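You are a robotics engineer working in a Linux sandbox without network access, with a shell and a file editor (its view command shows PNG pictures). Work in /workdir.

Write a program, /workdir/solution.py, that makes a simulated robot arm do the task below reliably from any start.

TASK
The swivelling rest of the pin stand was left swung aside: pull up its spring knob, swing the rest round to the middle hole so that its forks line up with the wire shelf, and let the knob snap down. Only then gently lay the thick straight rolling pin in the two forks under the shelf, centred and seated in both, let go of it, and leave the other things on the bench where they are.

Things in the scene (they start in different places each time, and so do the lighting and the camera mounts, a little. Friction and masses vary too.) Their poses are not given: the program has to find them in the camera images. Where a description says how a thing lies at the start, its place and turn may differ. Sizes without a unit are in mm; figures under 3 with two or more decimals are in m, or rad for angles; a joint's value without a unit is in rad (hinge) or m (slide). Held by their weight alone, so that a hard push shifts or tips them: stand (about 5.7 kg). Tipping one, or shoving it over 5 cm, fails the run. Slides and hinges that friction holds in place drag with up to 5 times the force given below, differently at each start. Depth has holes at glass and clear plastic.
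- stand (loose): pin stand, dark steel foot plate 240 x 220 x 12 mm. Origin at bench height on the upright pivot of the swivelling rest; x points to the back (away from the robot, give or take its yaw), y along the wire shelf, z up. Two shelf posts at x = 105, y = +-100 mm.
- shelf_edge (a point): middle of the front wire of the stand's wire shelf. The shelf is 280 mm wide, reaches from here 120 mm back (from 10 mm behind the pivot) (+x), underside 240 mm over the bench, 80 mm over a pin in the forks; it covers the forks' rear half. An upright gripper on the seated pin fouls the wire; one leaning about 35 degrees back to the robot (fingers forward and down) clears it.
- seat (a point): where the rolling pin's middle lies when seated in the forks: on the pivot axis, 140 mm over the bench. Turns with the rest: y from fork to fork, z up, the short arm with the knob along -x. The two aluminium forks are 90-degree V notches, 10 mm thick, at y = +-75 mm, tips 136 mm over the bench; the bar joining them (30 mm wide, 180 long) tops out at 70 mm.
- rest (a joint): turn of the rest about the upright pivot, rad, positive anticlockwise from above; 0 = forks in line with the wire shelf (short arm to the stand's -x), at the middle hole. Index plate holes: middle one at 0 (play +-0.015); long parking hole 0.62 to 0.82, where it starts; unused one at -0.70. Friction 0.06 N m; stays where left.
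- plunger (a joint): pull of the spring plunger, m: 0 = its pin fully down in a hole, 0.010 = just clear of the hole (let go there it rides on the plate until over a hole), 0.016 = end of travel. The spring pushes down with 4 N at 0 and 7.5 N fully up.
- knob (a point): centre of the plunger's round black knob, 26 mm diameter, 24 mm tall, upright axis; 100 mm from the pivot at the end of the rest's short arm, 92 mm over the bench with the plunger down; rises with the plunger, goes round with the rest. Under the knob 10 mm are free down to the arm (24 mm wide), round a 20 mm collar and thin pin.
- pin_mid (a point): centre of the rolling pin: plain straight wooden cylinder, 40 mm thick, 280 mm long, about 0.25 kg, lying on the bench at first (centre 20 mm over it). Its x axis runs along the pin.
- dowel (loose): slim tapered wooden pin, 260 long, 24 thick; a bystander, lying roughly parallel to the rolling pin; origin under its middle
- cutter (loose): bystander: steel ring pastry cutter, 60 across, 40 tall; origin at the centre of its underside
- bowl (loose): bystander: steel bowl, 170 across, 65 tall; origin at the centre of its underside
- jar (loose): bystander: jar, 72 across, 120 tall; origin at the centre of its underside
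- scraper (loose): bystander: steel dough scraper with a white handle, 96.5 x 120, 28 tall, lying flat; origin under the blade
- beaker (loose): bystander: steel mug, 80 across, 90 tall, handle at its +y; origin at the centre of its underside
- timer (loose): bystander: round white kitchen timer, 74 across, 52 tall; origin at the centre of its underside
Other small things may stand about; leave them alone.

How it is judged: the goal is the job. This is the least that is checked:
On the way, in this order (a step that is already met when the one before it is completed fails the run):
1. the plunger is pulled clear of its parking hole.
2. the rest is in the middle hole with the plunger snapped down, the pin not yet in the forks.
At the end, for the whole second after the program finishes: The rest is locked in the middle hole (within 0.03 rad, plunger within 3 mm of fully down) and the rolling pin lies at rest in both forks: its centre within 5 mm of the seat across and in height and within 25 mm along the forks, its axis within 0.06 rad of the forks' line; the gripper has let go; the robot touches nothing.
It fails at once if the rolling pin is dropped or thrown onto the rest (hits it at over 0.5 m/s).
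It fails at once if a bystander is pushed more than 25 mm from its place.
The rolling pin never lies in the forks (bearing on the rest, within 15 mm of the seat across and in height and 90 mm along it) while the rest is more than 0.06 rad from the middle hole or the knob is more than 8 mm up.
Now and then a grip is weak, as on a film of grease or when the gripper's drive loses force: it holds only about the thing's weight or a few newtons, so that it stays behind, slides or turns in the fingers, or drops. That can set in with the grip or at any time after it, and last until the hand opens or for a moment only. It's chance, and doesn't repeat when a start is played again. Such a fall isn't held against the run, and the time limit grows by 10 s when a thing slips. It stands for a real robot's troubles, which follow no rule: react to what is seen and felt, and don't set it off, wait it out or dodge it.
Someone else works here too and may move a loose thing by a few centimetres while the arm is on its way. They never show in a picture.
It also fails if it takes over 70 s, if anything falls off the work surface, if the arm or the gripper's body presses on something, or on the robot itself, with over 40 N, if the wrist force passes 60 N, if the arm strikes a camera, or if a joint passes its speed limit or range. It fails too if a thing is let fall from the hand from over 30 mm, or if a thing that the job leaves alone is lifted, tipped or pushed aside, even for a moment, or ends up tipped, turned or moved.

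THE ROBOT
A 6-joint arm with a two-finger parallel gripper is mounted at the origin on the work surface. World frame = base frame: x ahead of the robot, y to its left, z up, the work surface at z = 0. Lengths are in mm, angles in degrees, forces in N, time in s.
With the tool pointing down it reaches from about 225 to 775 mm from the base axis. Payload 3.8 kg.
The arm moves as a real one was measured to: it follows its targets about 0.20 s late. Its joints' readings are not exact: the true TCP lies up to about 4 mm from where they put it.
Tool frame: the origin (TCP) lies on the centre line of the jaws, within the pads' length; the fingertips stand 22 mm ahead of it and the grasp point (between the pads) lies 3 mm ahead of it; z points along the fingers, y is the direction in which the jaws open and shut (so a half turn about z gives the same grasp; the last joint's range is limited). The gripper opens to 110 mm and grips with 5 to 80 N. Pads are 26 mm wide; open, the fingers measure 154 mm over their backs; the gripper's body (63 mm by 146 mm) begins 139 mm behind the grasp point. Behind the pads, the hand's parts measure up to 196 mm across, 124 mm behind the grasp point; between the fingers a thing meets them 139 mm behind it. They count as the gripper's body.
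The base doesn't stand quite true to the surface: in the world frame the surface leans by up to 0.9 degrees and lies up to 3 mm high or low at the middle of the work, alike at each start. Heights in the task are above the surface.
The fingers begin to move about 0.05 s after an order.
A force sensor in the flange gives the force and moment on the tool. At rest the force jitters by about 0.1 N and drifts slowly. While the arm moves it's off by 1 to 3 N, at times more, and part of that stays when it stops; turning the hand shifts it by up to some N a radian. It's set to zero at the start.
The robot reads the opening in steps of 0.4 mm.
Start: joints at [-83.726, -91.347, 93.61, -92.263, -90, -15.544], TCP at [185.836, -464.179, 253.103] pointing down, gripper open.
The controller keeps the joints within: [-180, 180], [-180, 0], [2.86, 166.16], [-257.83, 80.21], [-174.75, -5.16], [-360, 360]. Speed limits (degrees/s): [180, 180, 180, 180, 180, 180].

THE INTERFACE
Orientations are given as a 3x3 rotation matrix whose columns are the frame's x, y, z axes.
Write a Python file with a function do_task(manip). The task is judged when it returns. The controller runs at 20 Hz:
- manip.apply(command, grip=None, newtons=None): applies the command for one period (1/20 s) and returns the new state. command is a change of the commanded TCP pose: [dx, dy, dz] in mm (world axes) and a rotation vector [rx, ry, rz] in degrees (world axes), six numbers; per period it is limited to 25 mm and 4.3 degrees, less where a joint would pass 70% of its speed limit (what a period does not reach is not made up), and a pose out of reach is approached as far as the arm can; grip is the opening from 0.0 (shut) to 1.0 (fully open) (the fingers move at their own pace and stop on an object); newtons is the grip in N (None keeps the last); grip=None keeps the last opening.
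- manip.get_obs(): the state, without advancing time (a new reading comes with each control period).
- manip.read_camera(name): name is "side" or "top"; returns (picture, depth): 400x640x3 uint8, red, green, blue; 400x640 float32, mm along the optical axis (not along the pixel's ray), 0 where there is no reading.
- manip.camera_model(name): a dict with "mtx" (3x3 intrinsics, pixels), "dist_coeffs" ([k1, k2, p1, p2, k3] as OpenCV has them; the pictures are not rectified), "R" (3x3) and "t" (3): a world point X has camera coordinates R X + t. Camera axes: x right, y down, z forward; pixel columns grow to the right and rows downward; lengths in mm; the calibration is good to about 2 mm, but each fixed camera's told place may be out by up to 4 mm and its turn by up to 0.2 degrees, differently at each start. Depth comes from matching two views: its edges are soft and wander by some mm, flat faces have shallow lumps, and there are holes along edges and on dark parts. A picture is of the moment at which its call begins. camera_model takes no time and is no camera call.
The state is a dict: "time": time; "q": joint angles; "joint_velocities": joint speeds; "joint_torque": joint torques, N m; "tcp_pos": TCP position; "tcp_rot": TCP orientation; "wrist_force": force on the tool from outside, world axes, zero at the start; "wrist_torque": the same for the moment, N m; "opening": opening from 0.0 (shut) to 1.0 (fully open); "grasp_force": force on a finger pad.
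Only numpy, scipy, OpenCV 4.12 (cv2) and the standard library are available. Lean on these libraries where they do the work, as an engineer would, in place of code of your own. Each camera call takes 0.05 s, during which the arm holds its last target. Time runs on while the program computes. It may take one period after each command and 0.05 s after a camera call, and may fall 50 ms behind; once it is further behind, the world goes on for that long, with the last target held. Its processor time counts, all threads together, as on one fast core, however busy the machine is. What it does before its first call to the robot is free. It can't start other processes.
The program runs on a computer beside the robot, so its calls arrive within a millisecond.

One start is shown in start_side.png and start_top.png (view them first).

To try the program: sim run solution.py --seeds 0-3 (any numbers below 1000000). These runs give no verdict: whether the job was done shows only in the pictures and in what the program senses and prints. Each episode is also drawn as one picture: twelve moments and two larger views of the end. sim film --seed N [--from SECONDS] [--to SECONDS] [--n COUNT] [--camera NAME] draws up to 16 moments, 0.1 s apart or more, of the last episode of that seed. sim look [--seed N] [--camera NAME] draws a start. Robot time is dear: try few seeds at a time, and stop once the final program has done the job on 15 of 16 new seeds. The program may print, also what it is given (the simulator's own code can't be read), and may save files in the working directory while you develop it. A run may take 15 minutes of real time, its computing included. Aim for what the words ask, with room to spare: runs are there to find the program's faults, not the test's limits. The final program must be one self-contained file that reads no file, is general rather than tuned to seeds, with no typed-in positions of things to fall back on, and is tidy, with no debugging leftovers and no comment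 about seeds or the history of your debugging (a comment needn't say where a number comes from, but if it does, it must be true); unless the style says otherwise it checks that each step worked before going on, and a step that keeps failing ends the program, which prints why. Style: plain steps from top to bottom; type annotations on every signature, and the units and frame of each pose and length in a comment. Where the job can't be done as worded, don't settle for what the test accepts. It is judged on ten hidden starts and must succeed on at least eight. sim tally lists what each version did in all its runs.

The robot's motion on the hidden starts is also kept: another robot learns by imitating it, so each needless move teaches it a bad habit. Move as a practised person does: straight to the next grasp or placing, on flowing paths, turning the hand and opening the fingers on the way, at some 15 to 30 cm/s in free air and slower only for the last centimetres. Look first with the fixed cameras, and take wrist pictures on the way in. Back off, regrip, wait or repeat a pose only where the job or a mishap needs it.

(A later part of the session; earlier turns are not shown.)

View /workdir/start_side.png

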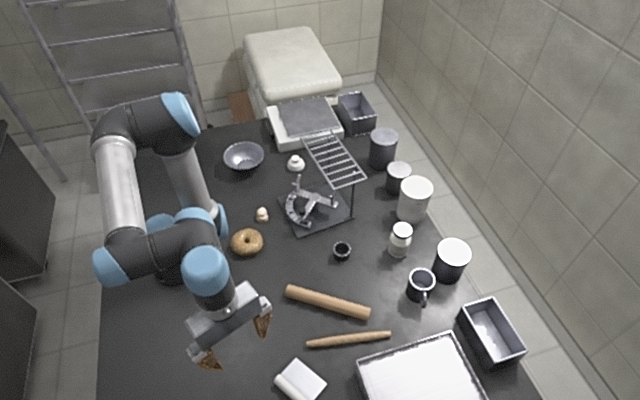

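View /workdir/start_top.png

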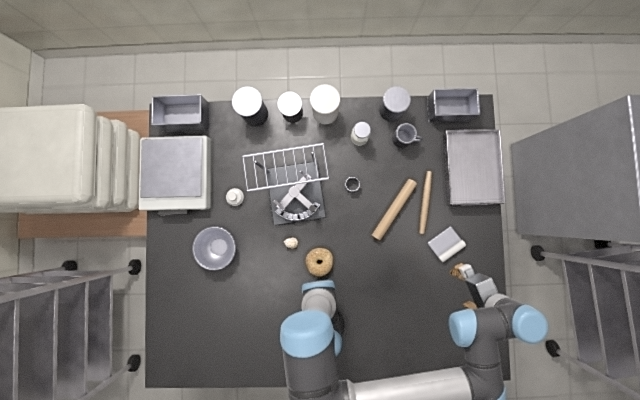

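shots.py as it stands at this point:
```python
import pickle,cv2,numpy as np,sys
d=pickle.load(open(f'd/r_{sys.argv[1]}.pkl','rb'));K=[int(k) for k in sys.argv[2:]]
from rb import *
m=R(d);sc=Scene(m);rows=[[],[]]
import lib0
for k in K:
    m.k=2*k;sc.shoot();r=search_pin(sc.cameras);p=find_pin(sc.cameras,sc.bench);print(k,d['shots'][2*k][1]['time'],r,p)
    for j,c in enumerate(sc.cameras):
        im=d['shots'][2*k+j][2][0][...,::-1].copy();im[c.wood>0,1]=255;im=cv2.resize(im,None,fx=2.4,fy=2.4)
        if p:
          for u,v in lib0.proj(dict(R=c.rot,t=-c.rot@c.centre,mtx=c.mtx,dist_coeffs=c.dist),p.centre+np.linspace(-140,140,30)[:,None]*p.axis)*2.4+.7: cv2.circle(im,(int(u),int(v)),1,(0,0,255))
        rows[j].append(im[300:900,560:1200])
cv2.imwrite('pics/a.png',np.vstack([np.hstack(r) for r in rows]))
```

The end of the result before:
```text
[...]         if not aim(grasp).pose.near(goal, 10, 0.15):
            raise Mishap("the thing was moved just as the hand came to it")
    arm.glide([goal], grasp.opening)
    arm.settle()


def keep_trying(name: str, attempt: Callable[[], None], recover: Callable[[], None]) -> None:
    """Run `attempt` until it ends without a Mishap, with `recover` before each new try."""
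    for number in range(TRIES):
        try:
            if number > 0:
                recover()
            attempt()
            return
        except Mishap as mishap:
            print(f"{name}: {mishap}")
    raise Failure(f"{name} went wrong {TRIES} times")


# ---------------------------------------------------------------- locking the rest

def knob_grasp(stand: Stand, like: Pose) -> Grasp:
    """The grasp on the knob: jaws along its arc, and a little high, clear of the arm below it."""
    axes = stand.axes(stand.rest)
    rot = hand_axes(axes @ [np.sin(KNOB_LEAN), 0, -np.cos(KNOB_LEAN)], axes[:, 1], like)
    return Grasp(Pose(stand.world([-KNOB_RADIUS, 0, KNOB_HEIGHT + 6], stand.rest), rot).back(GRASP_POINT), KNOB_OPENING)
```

```bash
cd /workdir; sim run solution.py --seeds 1000-1007 | tee o_f1 | grep -v drawn
```

```text
seed 1000: ran (17.78 s, 0.38 s of it while the program computed)
  peaks (forces smoothed over 0.04 s; joint_speed as a share of its limit): {'wrist_N': 12.45, 'joint_speed': 0.36}; upsets: ['pin was moved 30 mm at 2.1 s']
  printed:
    The rest is locked and the rolling pin lies in its forks.
seed 1001: ran (19.95 s, 0.2 s of it while the program computed)
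  peaks (forces smoothed over 0.04 s; joint_speed as a share of its limit): {'wrist_N': 9.43, 'joint_speed': 0.44}; upsets: ['pin was moved 31 mm at 2.1 s']
  printed:
    Placing the pin: the rolling pin slipped out of the fingers
    The rest is locked and the rolling pin lies in its forks.
seed 1002: ran (19.04 s, 0.29 s of it while the program computed)
  peaks (forces smoothed over 0.04 s; joint_speed as a share of its limit): {'wrist_N': 10.42, 'joint_speed': 0.41}
  printed:
    The rest is locked and the rolling pin lies in its forks.
seed 1003: ran (17.05 s, 0.15 s of it while the program computed)
  peaks (forces smoothed over 0.04 s; joint_speed as a share of its limit): {'wrist_N': 11.23, 'joint_speed': 0.45}; upsets: ['pin was moved 34 mm at 1.6 s']
  printed:
    The rest is locked and the rolling pin lies in its forks.
seed 1004: ran (18.99 s, 0.19 s of it while the program computed)
  peaks (forces smoothed over 0.04 s; joint_speed as a share of its limit): {'wrist_N': 11.13, 'joint_speed': 0.42}; upsets: ['pin was moved 32 mm at 9.0 s']
  printed:
    The rest is locked and the rolling pin lies in its forks.
seed 1005: ran (17.83 s, 0.28 s of it while the program computed)
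  peaks (forces smoothed over 0.04 s; joint_speed as a share of its limit): {'wrist_N': 10.41, 'joint_speed': 0.43}
  printed:
    The rest is locked and the rolling pin lies in its forks.
seed 1006: ran (18.12 s, 0.33 s of it while the program computed)
  peaks (forces smoothed over 0.04 s; joint_speed as a share of its limit): {'wrist_N': 10.97, 'joint_speed': 0.48}; upsets: ['pin was moved 27 mm at 8.8 s']
  printed:
    The rest is locked and the rolling pin lies in its forks.
seed 1007: ran (19.07 s, 0.17 s of it while the program computed)
  peaks (forces smoothed over 0.04 s; joint_speed as a share of its limit): {'wrist_N': 9.23, 'joint_speed': 0.36}; upsets: ['pin was moved 19 mm at 2.0 s']
  printed:
    The rest is locked and the rolling pin lies in its forks.
8 run
```

```bash
cd /workdir; sim run solution.py --seeds 1008-1015 | tee o_f2 | grep -v drawn; sim film --seed 1001 --n 2 --camera top; sim film --seed 1001 --from 9.5 --to 14 --n 12 --camera side
```

```text
seed 1008: ran (18.21 s, 0.21 s of it while the program computed)
  peaks (forces smoothed over 0.04 s; joint_speed as a share of its limit): {'wrist_N': 9.11, 'joint_speed': 0.34}; upsets: ['pin was moved 19 mm at 1.3 s']
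  printed:
    The rest is locked and the rolling pin lies in its forks.
seed 1009: ran (18.75 s, 0.4 s of it while the program computed)
  peaks (forces smoothed over 0.04 s; joint_speed as a share of its limit): {'wrist_N': 12.22, 'joint_speed': 0.59}; upsets: ['pin was moved 32 mm at 9.0 s']
  printed:
    The rest is locked and the rolling pin lies in its forks.
seed 1010: ran (18.37 s, 0.23 s of it while the program computed)
  peaks (forces smoothed over 0.04 s; joint_speed as a share of its limit): {'wrist_N': 10.49, 'joint_speed': 0.36}
  printed:
    The rest is locked and the rolling pin lies in its forks.
seed 1011: ran (19.55 s, 0.2 s of it while the program computed)
  peaks (forces smoothed over 0.04 s; joint_speed as a share of its limit): {'wrist_N': 8.52, 'joint_speed': 0.38}; upsets: ['pin was moved 32 mm at 9.6 s']
  printed:
    The rest is locked and the rolling pin lies in its forks.
seed 1012: ran (18.34 s, 0.14 s of it while the program computed)
  peaks (forces smoothed over 0.04 s; joint_speed as a share of its limit): {'wrist_N': 12.06, 'joint_speed': 0.37}
  printed:
    The rest is locked and the rolling pin lies in its forks.
seed 1013: ran (19.27 s, 0.17 s of it while the program computed)
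  peaks (forces smoothed over 0.04 s; joint_speed as a share of its limit): {'wrist_N': 9.53, 'joint_speed': 0.4}; upsets: ['pin was moved 30 mm at 9.5 s']
  printed:
    The rest is locked and the rolling pin lies in its forks.
seed 1014: ran (17.38 s, 0.18 s of it while the program computed)
  peaks (forces smoothed over 0.04 s; joint_speed as a share of its limit): {'wrist_N': 9.66, 'joint_speed': 0.4}
  printed:
    The rest is locked and the rolling pin lies in its forks.
seed 1015: ran (18.21 s, 0.26 s of it while the program computed)
  peaks (forces smoothed over 0.04 s; joint_speed as a share of its limit): {'wrist_N': 12.92, 'joint_speed': 0.43}; upsets: ['pin was moved 29 mm at 2.0 s']
  printed:
    The rest is locked and the rolling pin lies in its forks.
8 run
picture: /workdir/pics/part_3_1001.png
picture: /workdir/pics/part_4_1001.png
```

View /workdir/pics/part_4_1001.png

```bash
cd /workdir; for s in $(seq 1000 1015); do sim film --seed $s --n 2 --camera top; done | awk '{print $2}' > fl; python3 -c "
import cv2
print(cv2.imread(open('fl').readline().strip()).shape)"; sim tally solution.py
```

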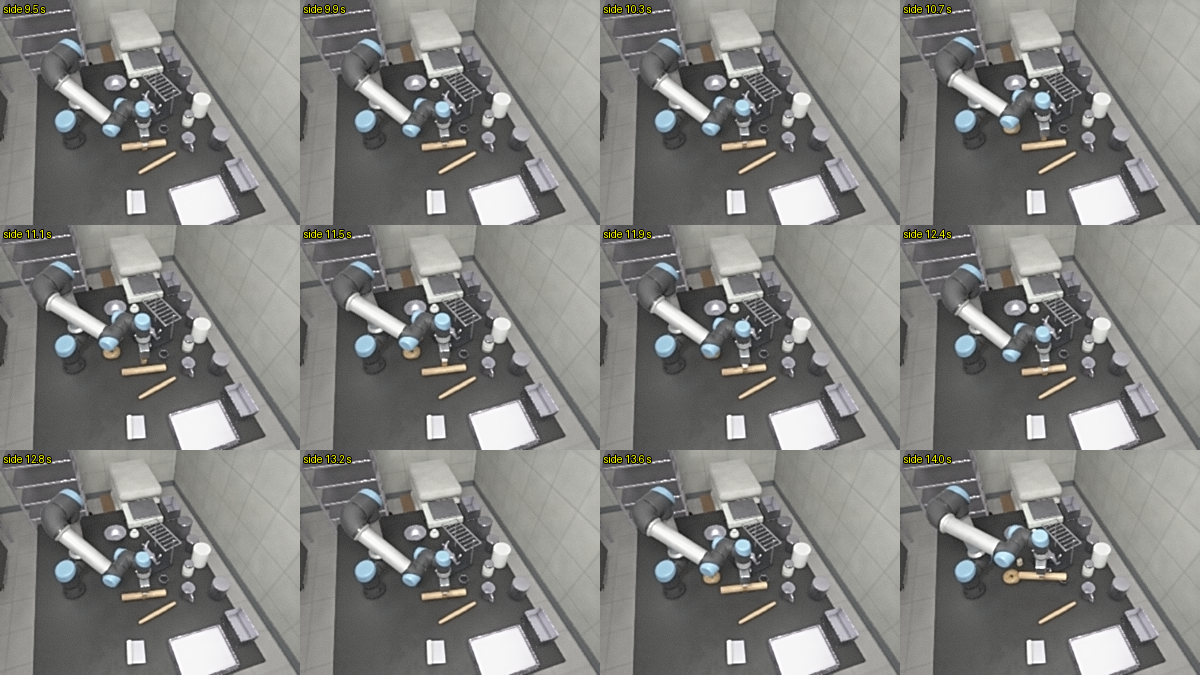

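```text
(450, 1200, 3)
versions 1-2: 9 runs
version 3, dbg.py: 2 runs, on seeds 0-1; peak wrist force 12 N, highest fall 0 mm, largest shift of a thing to be left alone 2 mm
version 4, dbg.py: 4 runs, on seeds 1-4; peak wrist force 13 N, highest fall 0 mm, largest shift of a thing to be left alone 2 mm
version 5, dbg.py: 6 runs, on seeds 5-10; peak wrist force 13 N, highest fall 0 mm, largest shift of a thing to be left alone 17 mm
version 6, dbg.py: 4 runs, on seeds 5-8; peak wrist force 11 N, highest fall 0 mm, largest shift of a thing to be left alone 2 mm
version 7, dbg_c.py: 1 runs, on seeds 13; peak wrist force 11 N, highest fall 0 mm, largest shift of a thing to be left alone 2 mm
version 8, dbg_b.py: 1 runs, on seeds 12; peak wrist force 20 N, highest fall 31 mm, largest shift of a thing to be left alone 2 mm
version 9, dbg_a.py: 1 runs, on seeds 11; peak wrist force 11 N, highest fall 0 mm, largest shift of a thing to be left alone 2 mm
version 10, dbg.py: 8 runs, on seeds 20-27; peak wrist force 11 N, highest fall 0 mm, largest shift of a thing to be left alone 2 mm
version 11, dbg_a.py: 1 runs, on seeds 14; peak wrist force 10 N, highest fall 55 mm, largest shift of a thing to be left alone 116 mm
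version 12, dbg_b.py: 1 runs, on seeds 26; peak wrist force 12 N, highest fall 23 mm, largest shift of a thing to be left alone 2 mm
version 13, dbg_p.py: 1 runs, on seeds 22; peak wrist force 12 N, highest fall 0 mm, largest shift of a thing to be left alone 2 mm
version 14, solution.py as it stands: 16 runs, on seeds 1000-1015; peak wrist force 13 N, highest fall 0 mm, largest shift of a thing to be left alone 10 mm
```

```bash
cd /workdir; python3 - <<'E'
import cv2,numpy as np
T=[]
for s,p in enumerate(open('fl').read().split()):
    im=cv2.imread(p);a,b=im[:,:600],im[:,600:]
    ga,gb=[cv2.cvtColor(x,cv2.COLOR_BGR2GRAY) for x in (a,b)]
    o=np.dstack([gb,gb,ga])[100:340,140:480];o=cv2.resize(o,None,fx=1.45,fy=1.45,interpolation=cv2.INTER_CUBIC)
    cv2.putText(o,str(1000+s),(5,20),0,.7,(0,255,0),2);T.append(o)
cv2.imwrite('pics/a.png',np.vstack([np.hstack(T[i:i+4]) for i in range(0,16,4)]))
E
```

View /workdir/pics/a.png

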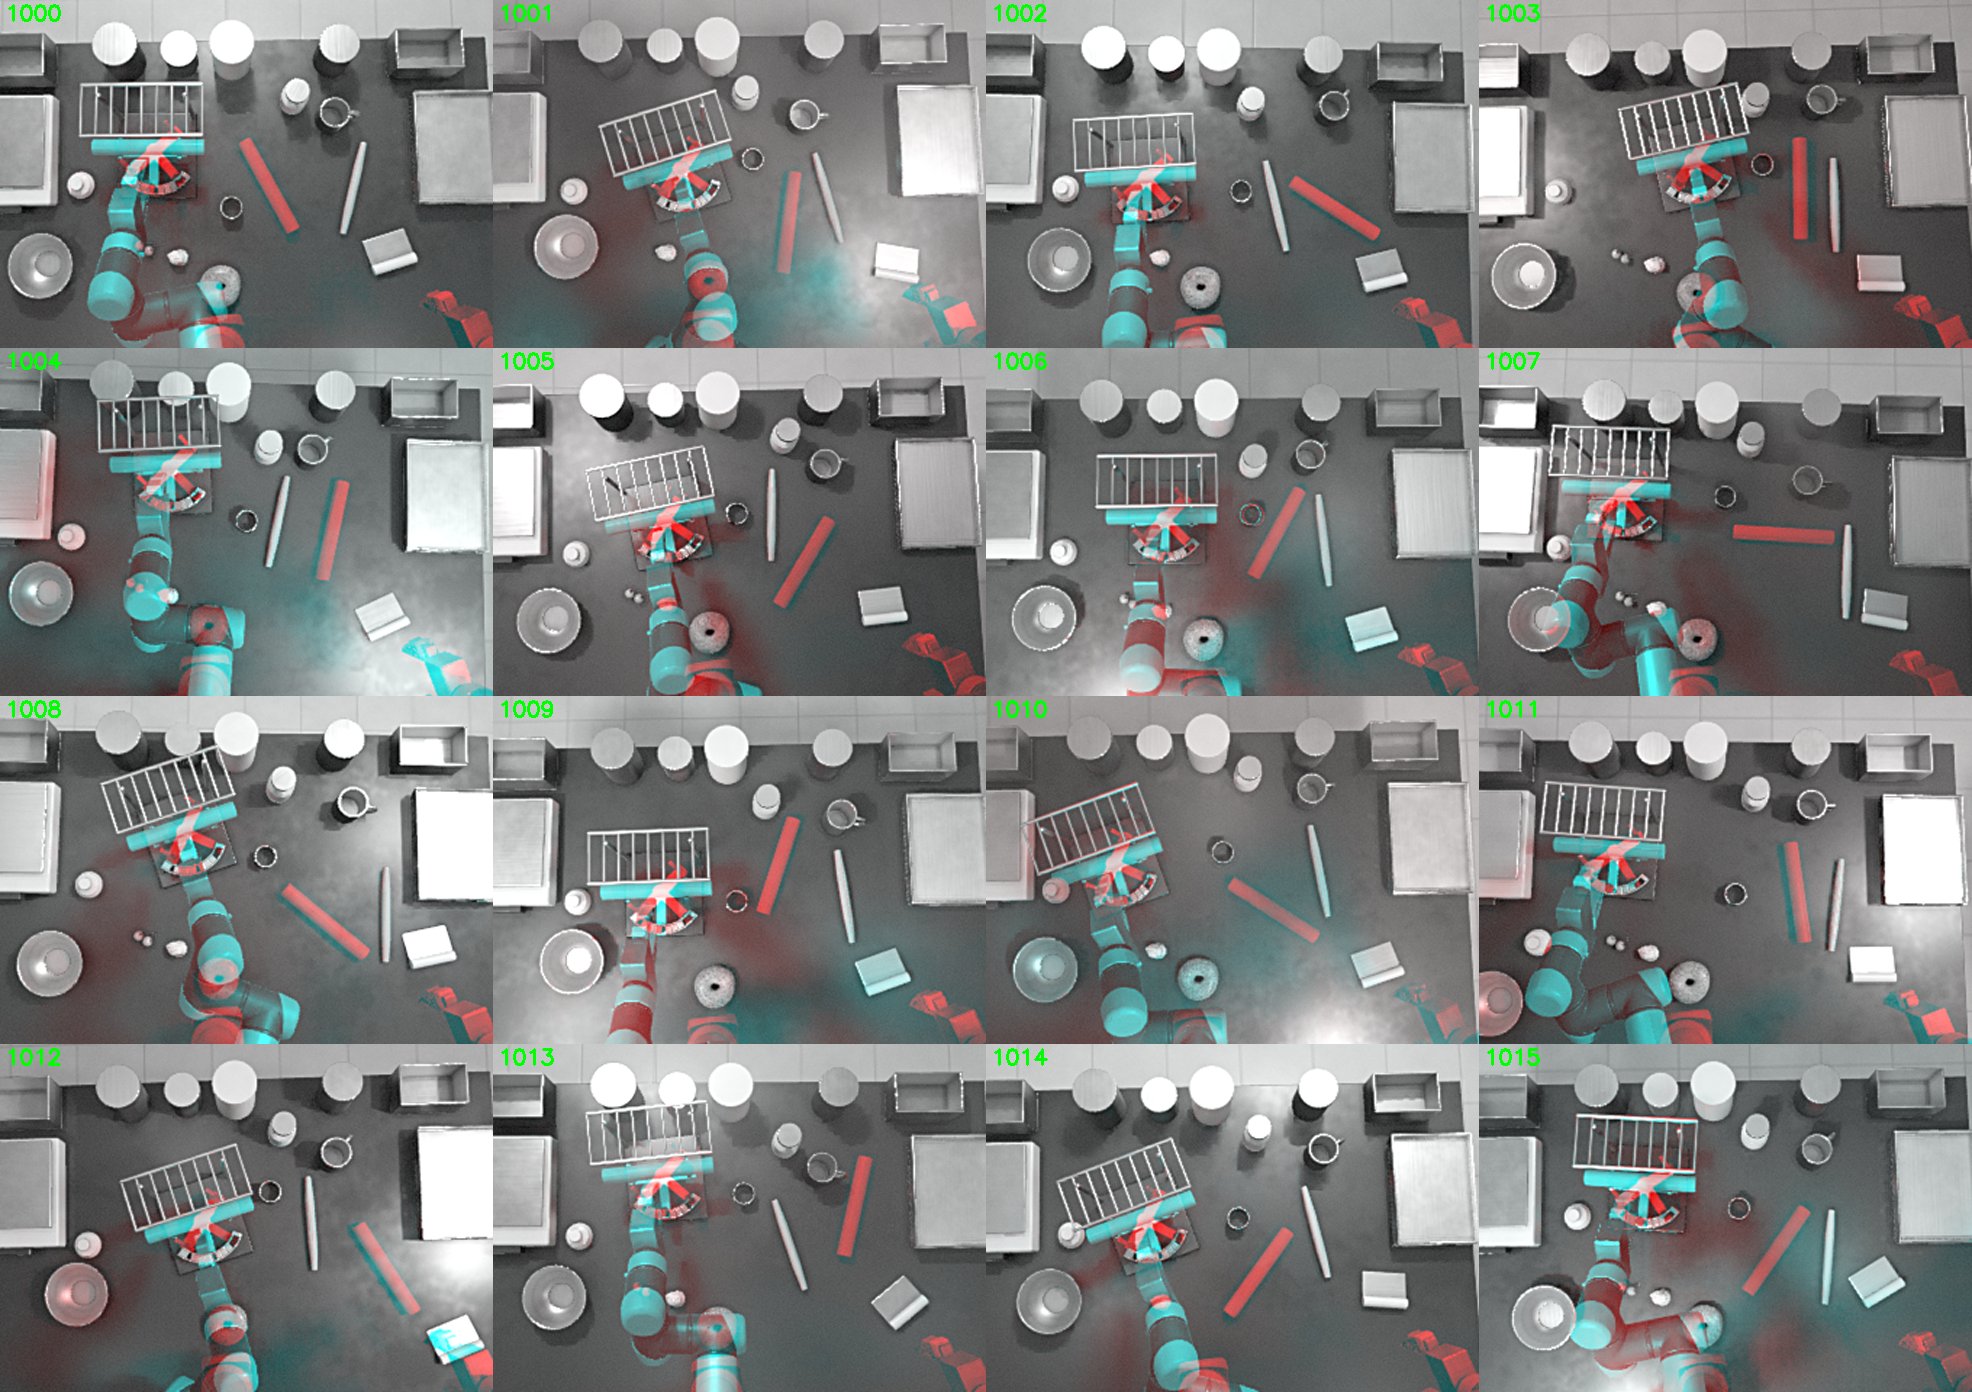

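```bash
cd /workdir; cat solution.py dbg_tail.py > dbg.py; sim run dbg.py --seeds 1006 | tee o; h=$(grep ' log ' o | awk '{print $2}'); python3 - $h <<'E'
import pickle,cv2,numpy as np,sys
d=pickle.load(open(f'd/r_{sys.argv[1]}.pkl','rb'));S=d['shots']
K=[4,5,6,7]
t=[cv2.resize(S[2*k][2][0][140:260,300:420,::-1],None,fx=4,fy=4,interpolation=cv2.INTER_CUBIC) for k in K]
s=[cv2.resize(S[2*k+1][2][0][200:320,280:400,::-1],None,fx=4,fy=4,interpolation=cv2.INTER_CUBIC) for k in K]
cv2.imwrite('pics/a.png',np.vstack([np.hstack(t),np.hstack(s)]))
np.set_printoptions(precision=1,suppress=True)
i=[i for n,i in d['ev'] if n=='carry_pin'][0]
for c,g,n,o in d['log'][i-32:i+12]: print(round(o['time'],2),o['tcp_pos'],round(o['opening']*110,1),round(o['grasp_force'],1),o['wrist_force'])
E
```

View /workdir/pics/a.png

```text
seed 1006: ran (17.82 s, 0.12 s of it while the program computed)
  peaks (forces smoothed over 0.04 s; joint_speed as a share of its limit): {'wrist_N': 10.98, 'joint_speed': 0.48}; upsets: ['pin was moved 27 mm at 8.6 s']
  printed:
     0.23 find_stand [580.68 122.87] yaw 0.008 rest 0.779 m 0.86
     0.23 find_pin [ 546.84 -187.44   20.69] [-87.1   49.12  -0.74] m 1.00
     6.42 rest 0.018
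     7.03 drop_plunger entered True
     7.12 rest -0.000
     7.12 find_pin [ 546.63 -187.49   20.69] [-87.16  49.02  -0.74] m 1.00
     7.12 seated False [ -36.47 -310.11 -120.  ] [-0.87  0.5   0.  ]
     7.12 choose_grasp off [ 0. -0. 10.] z [ 0.01 -0.   -1.  ] open 66
     9.28 find_pin [ 573.82 -192.02   20.9 ] [ 86.7  -49.82   0.74] m 0.55
     9.28 choose_grasp off [ 0. -0. 10.] z [ 0.01 -0.   -1.  ] open 66
     9.97 find_pin [ 574.41 -193.23   20.91] [ 87.17 -49.     0.74] m 0.46
    13.43 find_pin [487.13 106.08 182.99] [  6.31 -99.79   1.3 ] m 0.58
    13.43 see_held_pin [1.53 1.54 8.53] [100.   0.   0.] m 0.00
    14.32 find_pin [572.04 122.59 161.09] [  1.12 -99.98   1.81] m 0.55
    14.32 see_held_pin [1.9  2.06 9.19] [100.   0.   0.] m 0.00
    15.53 touch at 1.6 over seat
    16.52 find_pin [579.83 123.69 140.01] [  0.18 100.    -0.19] m 0.98
    16.52 seated True [ 0.2   0.56 -0.36] [ 0.01  1.   -0.  ]
    The rest is locked and the rolling pin lies in its forks.
    log e3596e
seed 1006 drawn, picture: /workdir/pics/film_56_1006.png
1 run
9.03 [ 514.3 -147.1  160.7] 65.9 0.0 [-0.7  5.9  0.7]
9.07 [ 521.5 -156.1  154.8] 65.9 0.0 [-0.6  4.4 -0.2]
9.12 [ 528.  -164.3  147.8] 65.9 0.0 [-0.3  2.7  1.3]
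9.18 [ 533.6 -171.2  139.7] 65.9 0.0 [0.5 3.4 0.6]
9.32 [ 542.6 -182.9  116.7] 65.9 0.0 [-0.4  4.6 -1.1]
9.38 [ 544.5 -184.6  112.5] 65.9 0.0 [-0.6  4.5  0.3]
9.43 [ 547.8 -186.   109.3] 65.9 0.0 [-0.3  4.2  0.9]
9.47 [ 552.5 -187.4  106.4] 65.9 0.0 [-0.3  5.3  0.7]
9.53 [ 557.8 -188.7  103.1] 65.9 0.0 [-0.8  4.3  1.7]
9.57 [ 562.7 -189.8   99.1] 65.9 0.0 [0.2 5.5 0.4]
9.62 [ 566.4 -190.6   94.2] 65.9 0.0 [-0.2  5.2  0.6]
9.68 [ 569.1 -191.1   88.2] 65.9 0.0 [ 0.3  4.7 -0.3]
9.72 [ 570.8 -191.4   81.2] 65.9 0.0 [0.7 5.1 0.6]
9.78 [ 572.  -191.7   73.6] 65.9 0.0 [0.8 5.5 0.2]
9.82 [ 572.7 -191.8   66.1] 65.9 0.0 [-0.7  4.3  0.2]
9.88 [ 573.1 -191.8   59.1] 65.9 0.0 [-0.9  4.2  1.3]
10.03 [ 573.4 -191.9   44.8] 65.9 0.0 [-0.1  4.9 -0.4]
10.07 [ 573.6 -191.9   42.4] 65.9 0.2 [-0.1  4.8  0.3]
10.12 [ 573.7 -192.    40.3] 65.9 0.0 [0.1 4.9 0.7]
10.18 [ 573.7 -192.    38. ] 65.9 0.1 [0.3 4.4 0.5]
10.22 [ 573.7 -192.    35.9] 65.9 0.1 [-0.4  4.8 -0.3]
10.28 [ 573.7 -192.    34.2] 65.9 0.0 [-0.2  4.7 -0.3]
10.32 [ 573.7 -192.    33. ] 65.9 0.1 [0.2 4.4 0.3]
10.38 [ 573.7 -192.    32.2] 65.9 0.1 [ 0.   4.4 -0.1]
10.43 [ 573.7 -192.    31.7] 65.9 0.1 [-0.   5.   0.3]
10.47 [ 573.7 -192.    31.4] 65.9 0.1 [-0.   4.8  0. ]
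10.53 [ 573.7 -192.    31.2] 57.0 0.0 [0.1 5.1 0.2]
10.57 [ 573.7 -192.    31.1] 40.3 3.4 [-1.3  3.9  0.7]
10.62 [ 573.8 -192.    31.1] 37.8 10.0 [-0.7  5.   1.1]
10.68 [ 573.8 -192.    31. ] 37.8 10.0 [-0.9  5.2  1.7]
10.72 [ 573.8 -192.    31. ] 36.7 45.0 [-0.9  5.4  1.7]
10.78 [ 573.8 -192.    31. ] 36.7 45.0 [-1.1  5.5  2.2]
10.82 [ 573.8 -192.    31. ] 36.7 45.0 [-1.   5.6  2.4]
10.88 [ 573.8 -192.    31.1] 36.7 45.0 [-0.   4.8 -0.9]
10.93 [ 573.6 -191.9   31.3] 36.7 45.0 [-0.7  4.9 -3.2]
10.97 [ 573.5 -191.8   32.3] 36.7 45.0 [-0.2  5.5 -2.8]
11.03 [ 573.4 -191.8   34.4] 36.7 45.0 [-0.3  4.6 -3.4]
11.07 [ 573.4 -191.8   37.9] 36.7 45.0 [-0.4  5.4 -3.8]
11.12 [ 573.4 -191.8   42.8] 36.7 45.0 [-0.2  6.1 -3.9]
11.18 [ 573.5 -191.8   49.2] 36.7 45.0 [-1.   4.9 -3.8]
11.22 [ 573.5 -191.9   57.3] 36.7 45.0 [-0.2  5.5 -4.2]
11.28 [ 573.6 -191.9   67.1] 36.7 45.0 [-0.3  6.  -3.2]
11.32 [ 573.8 -192.    78.2] 36.7 45.0 [-0.6  5.6 -3.2]
11.38 [ 573.9 -192.1   90.3] 36.7 45.0 [-0.4  4.8 -3.2]
```

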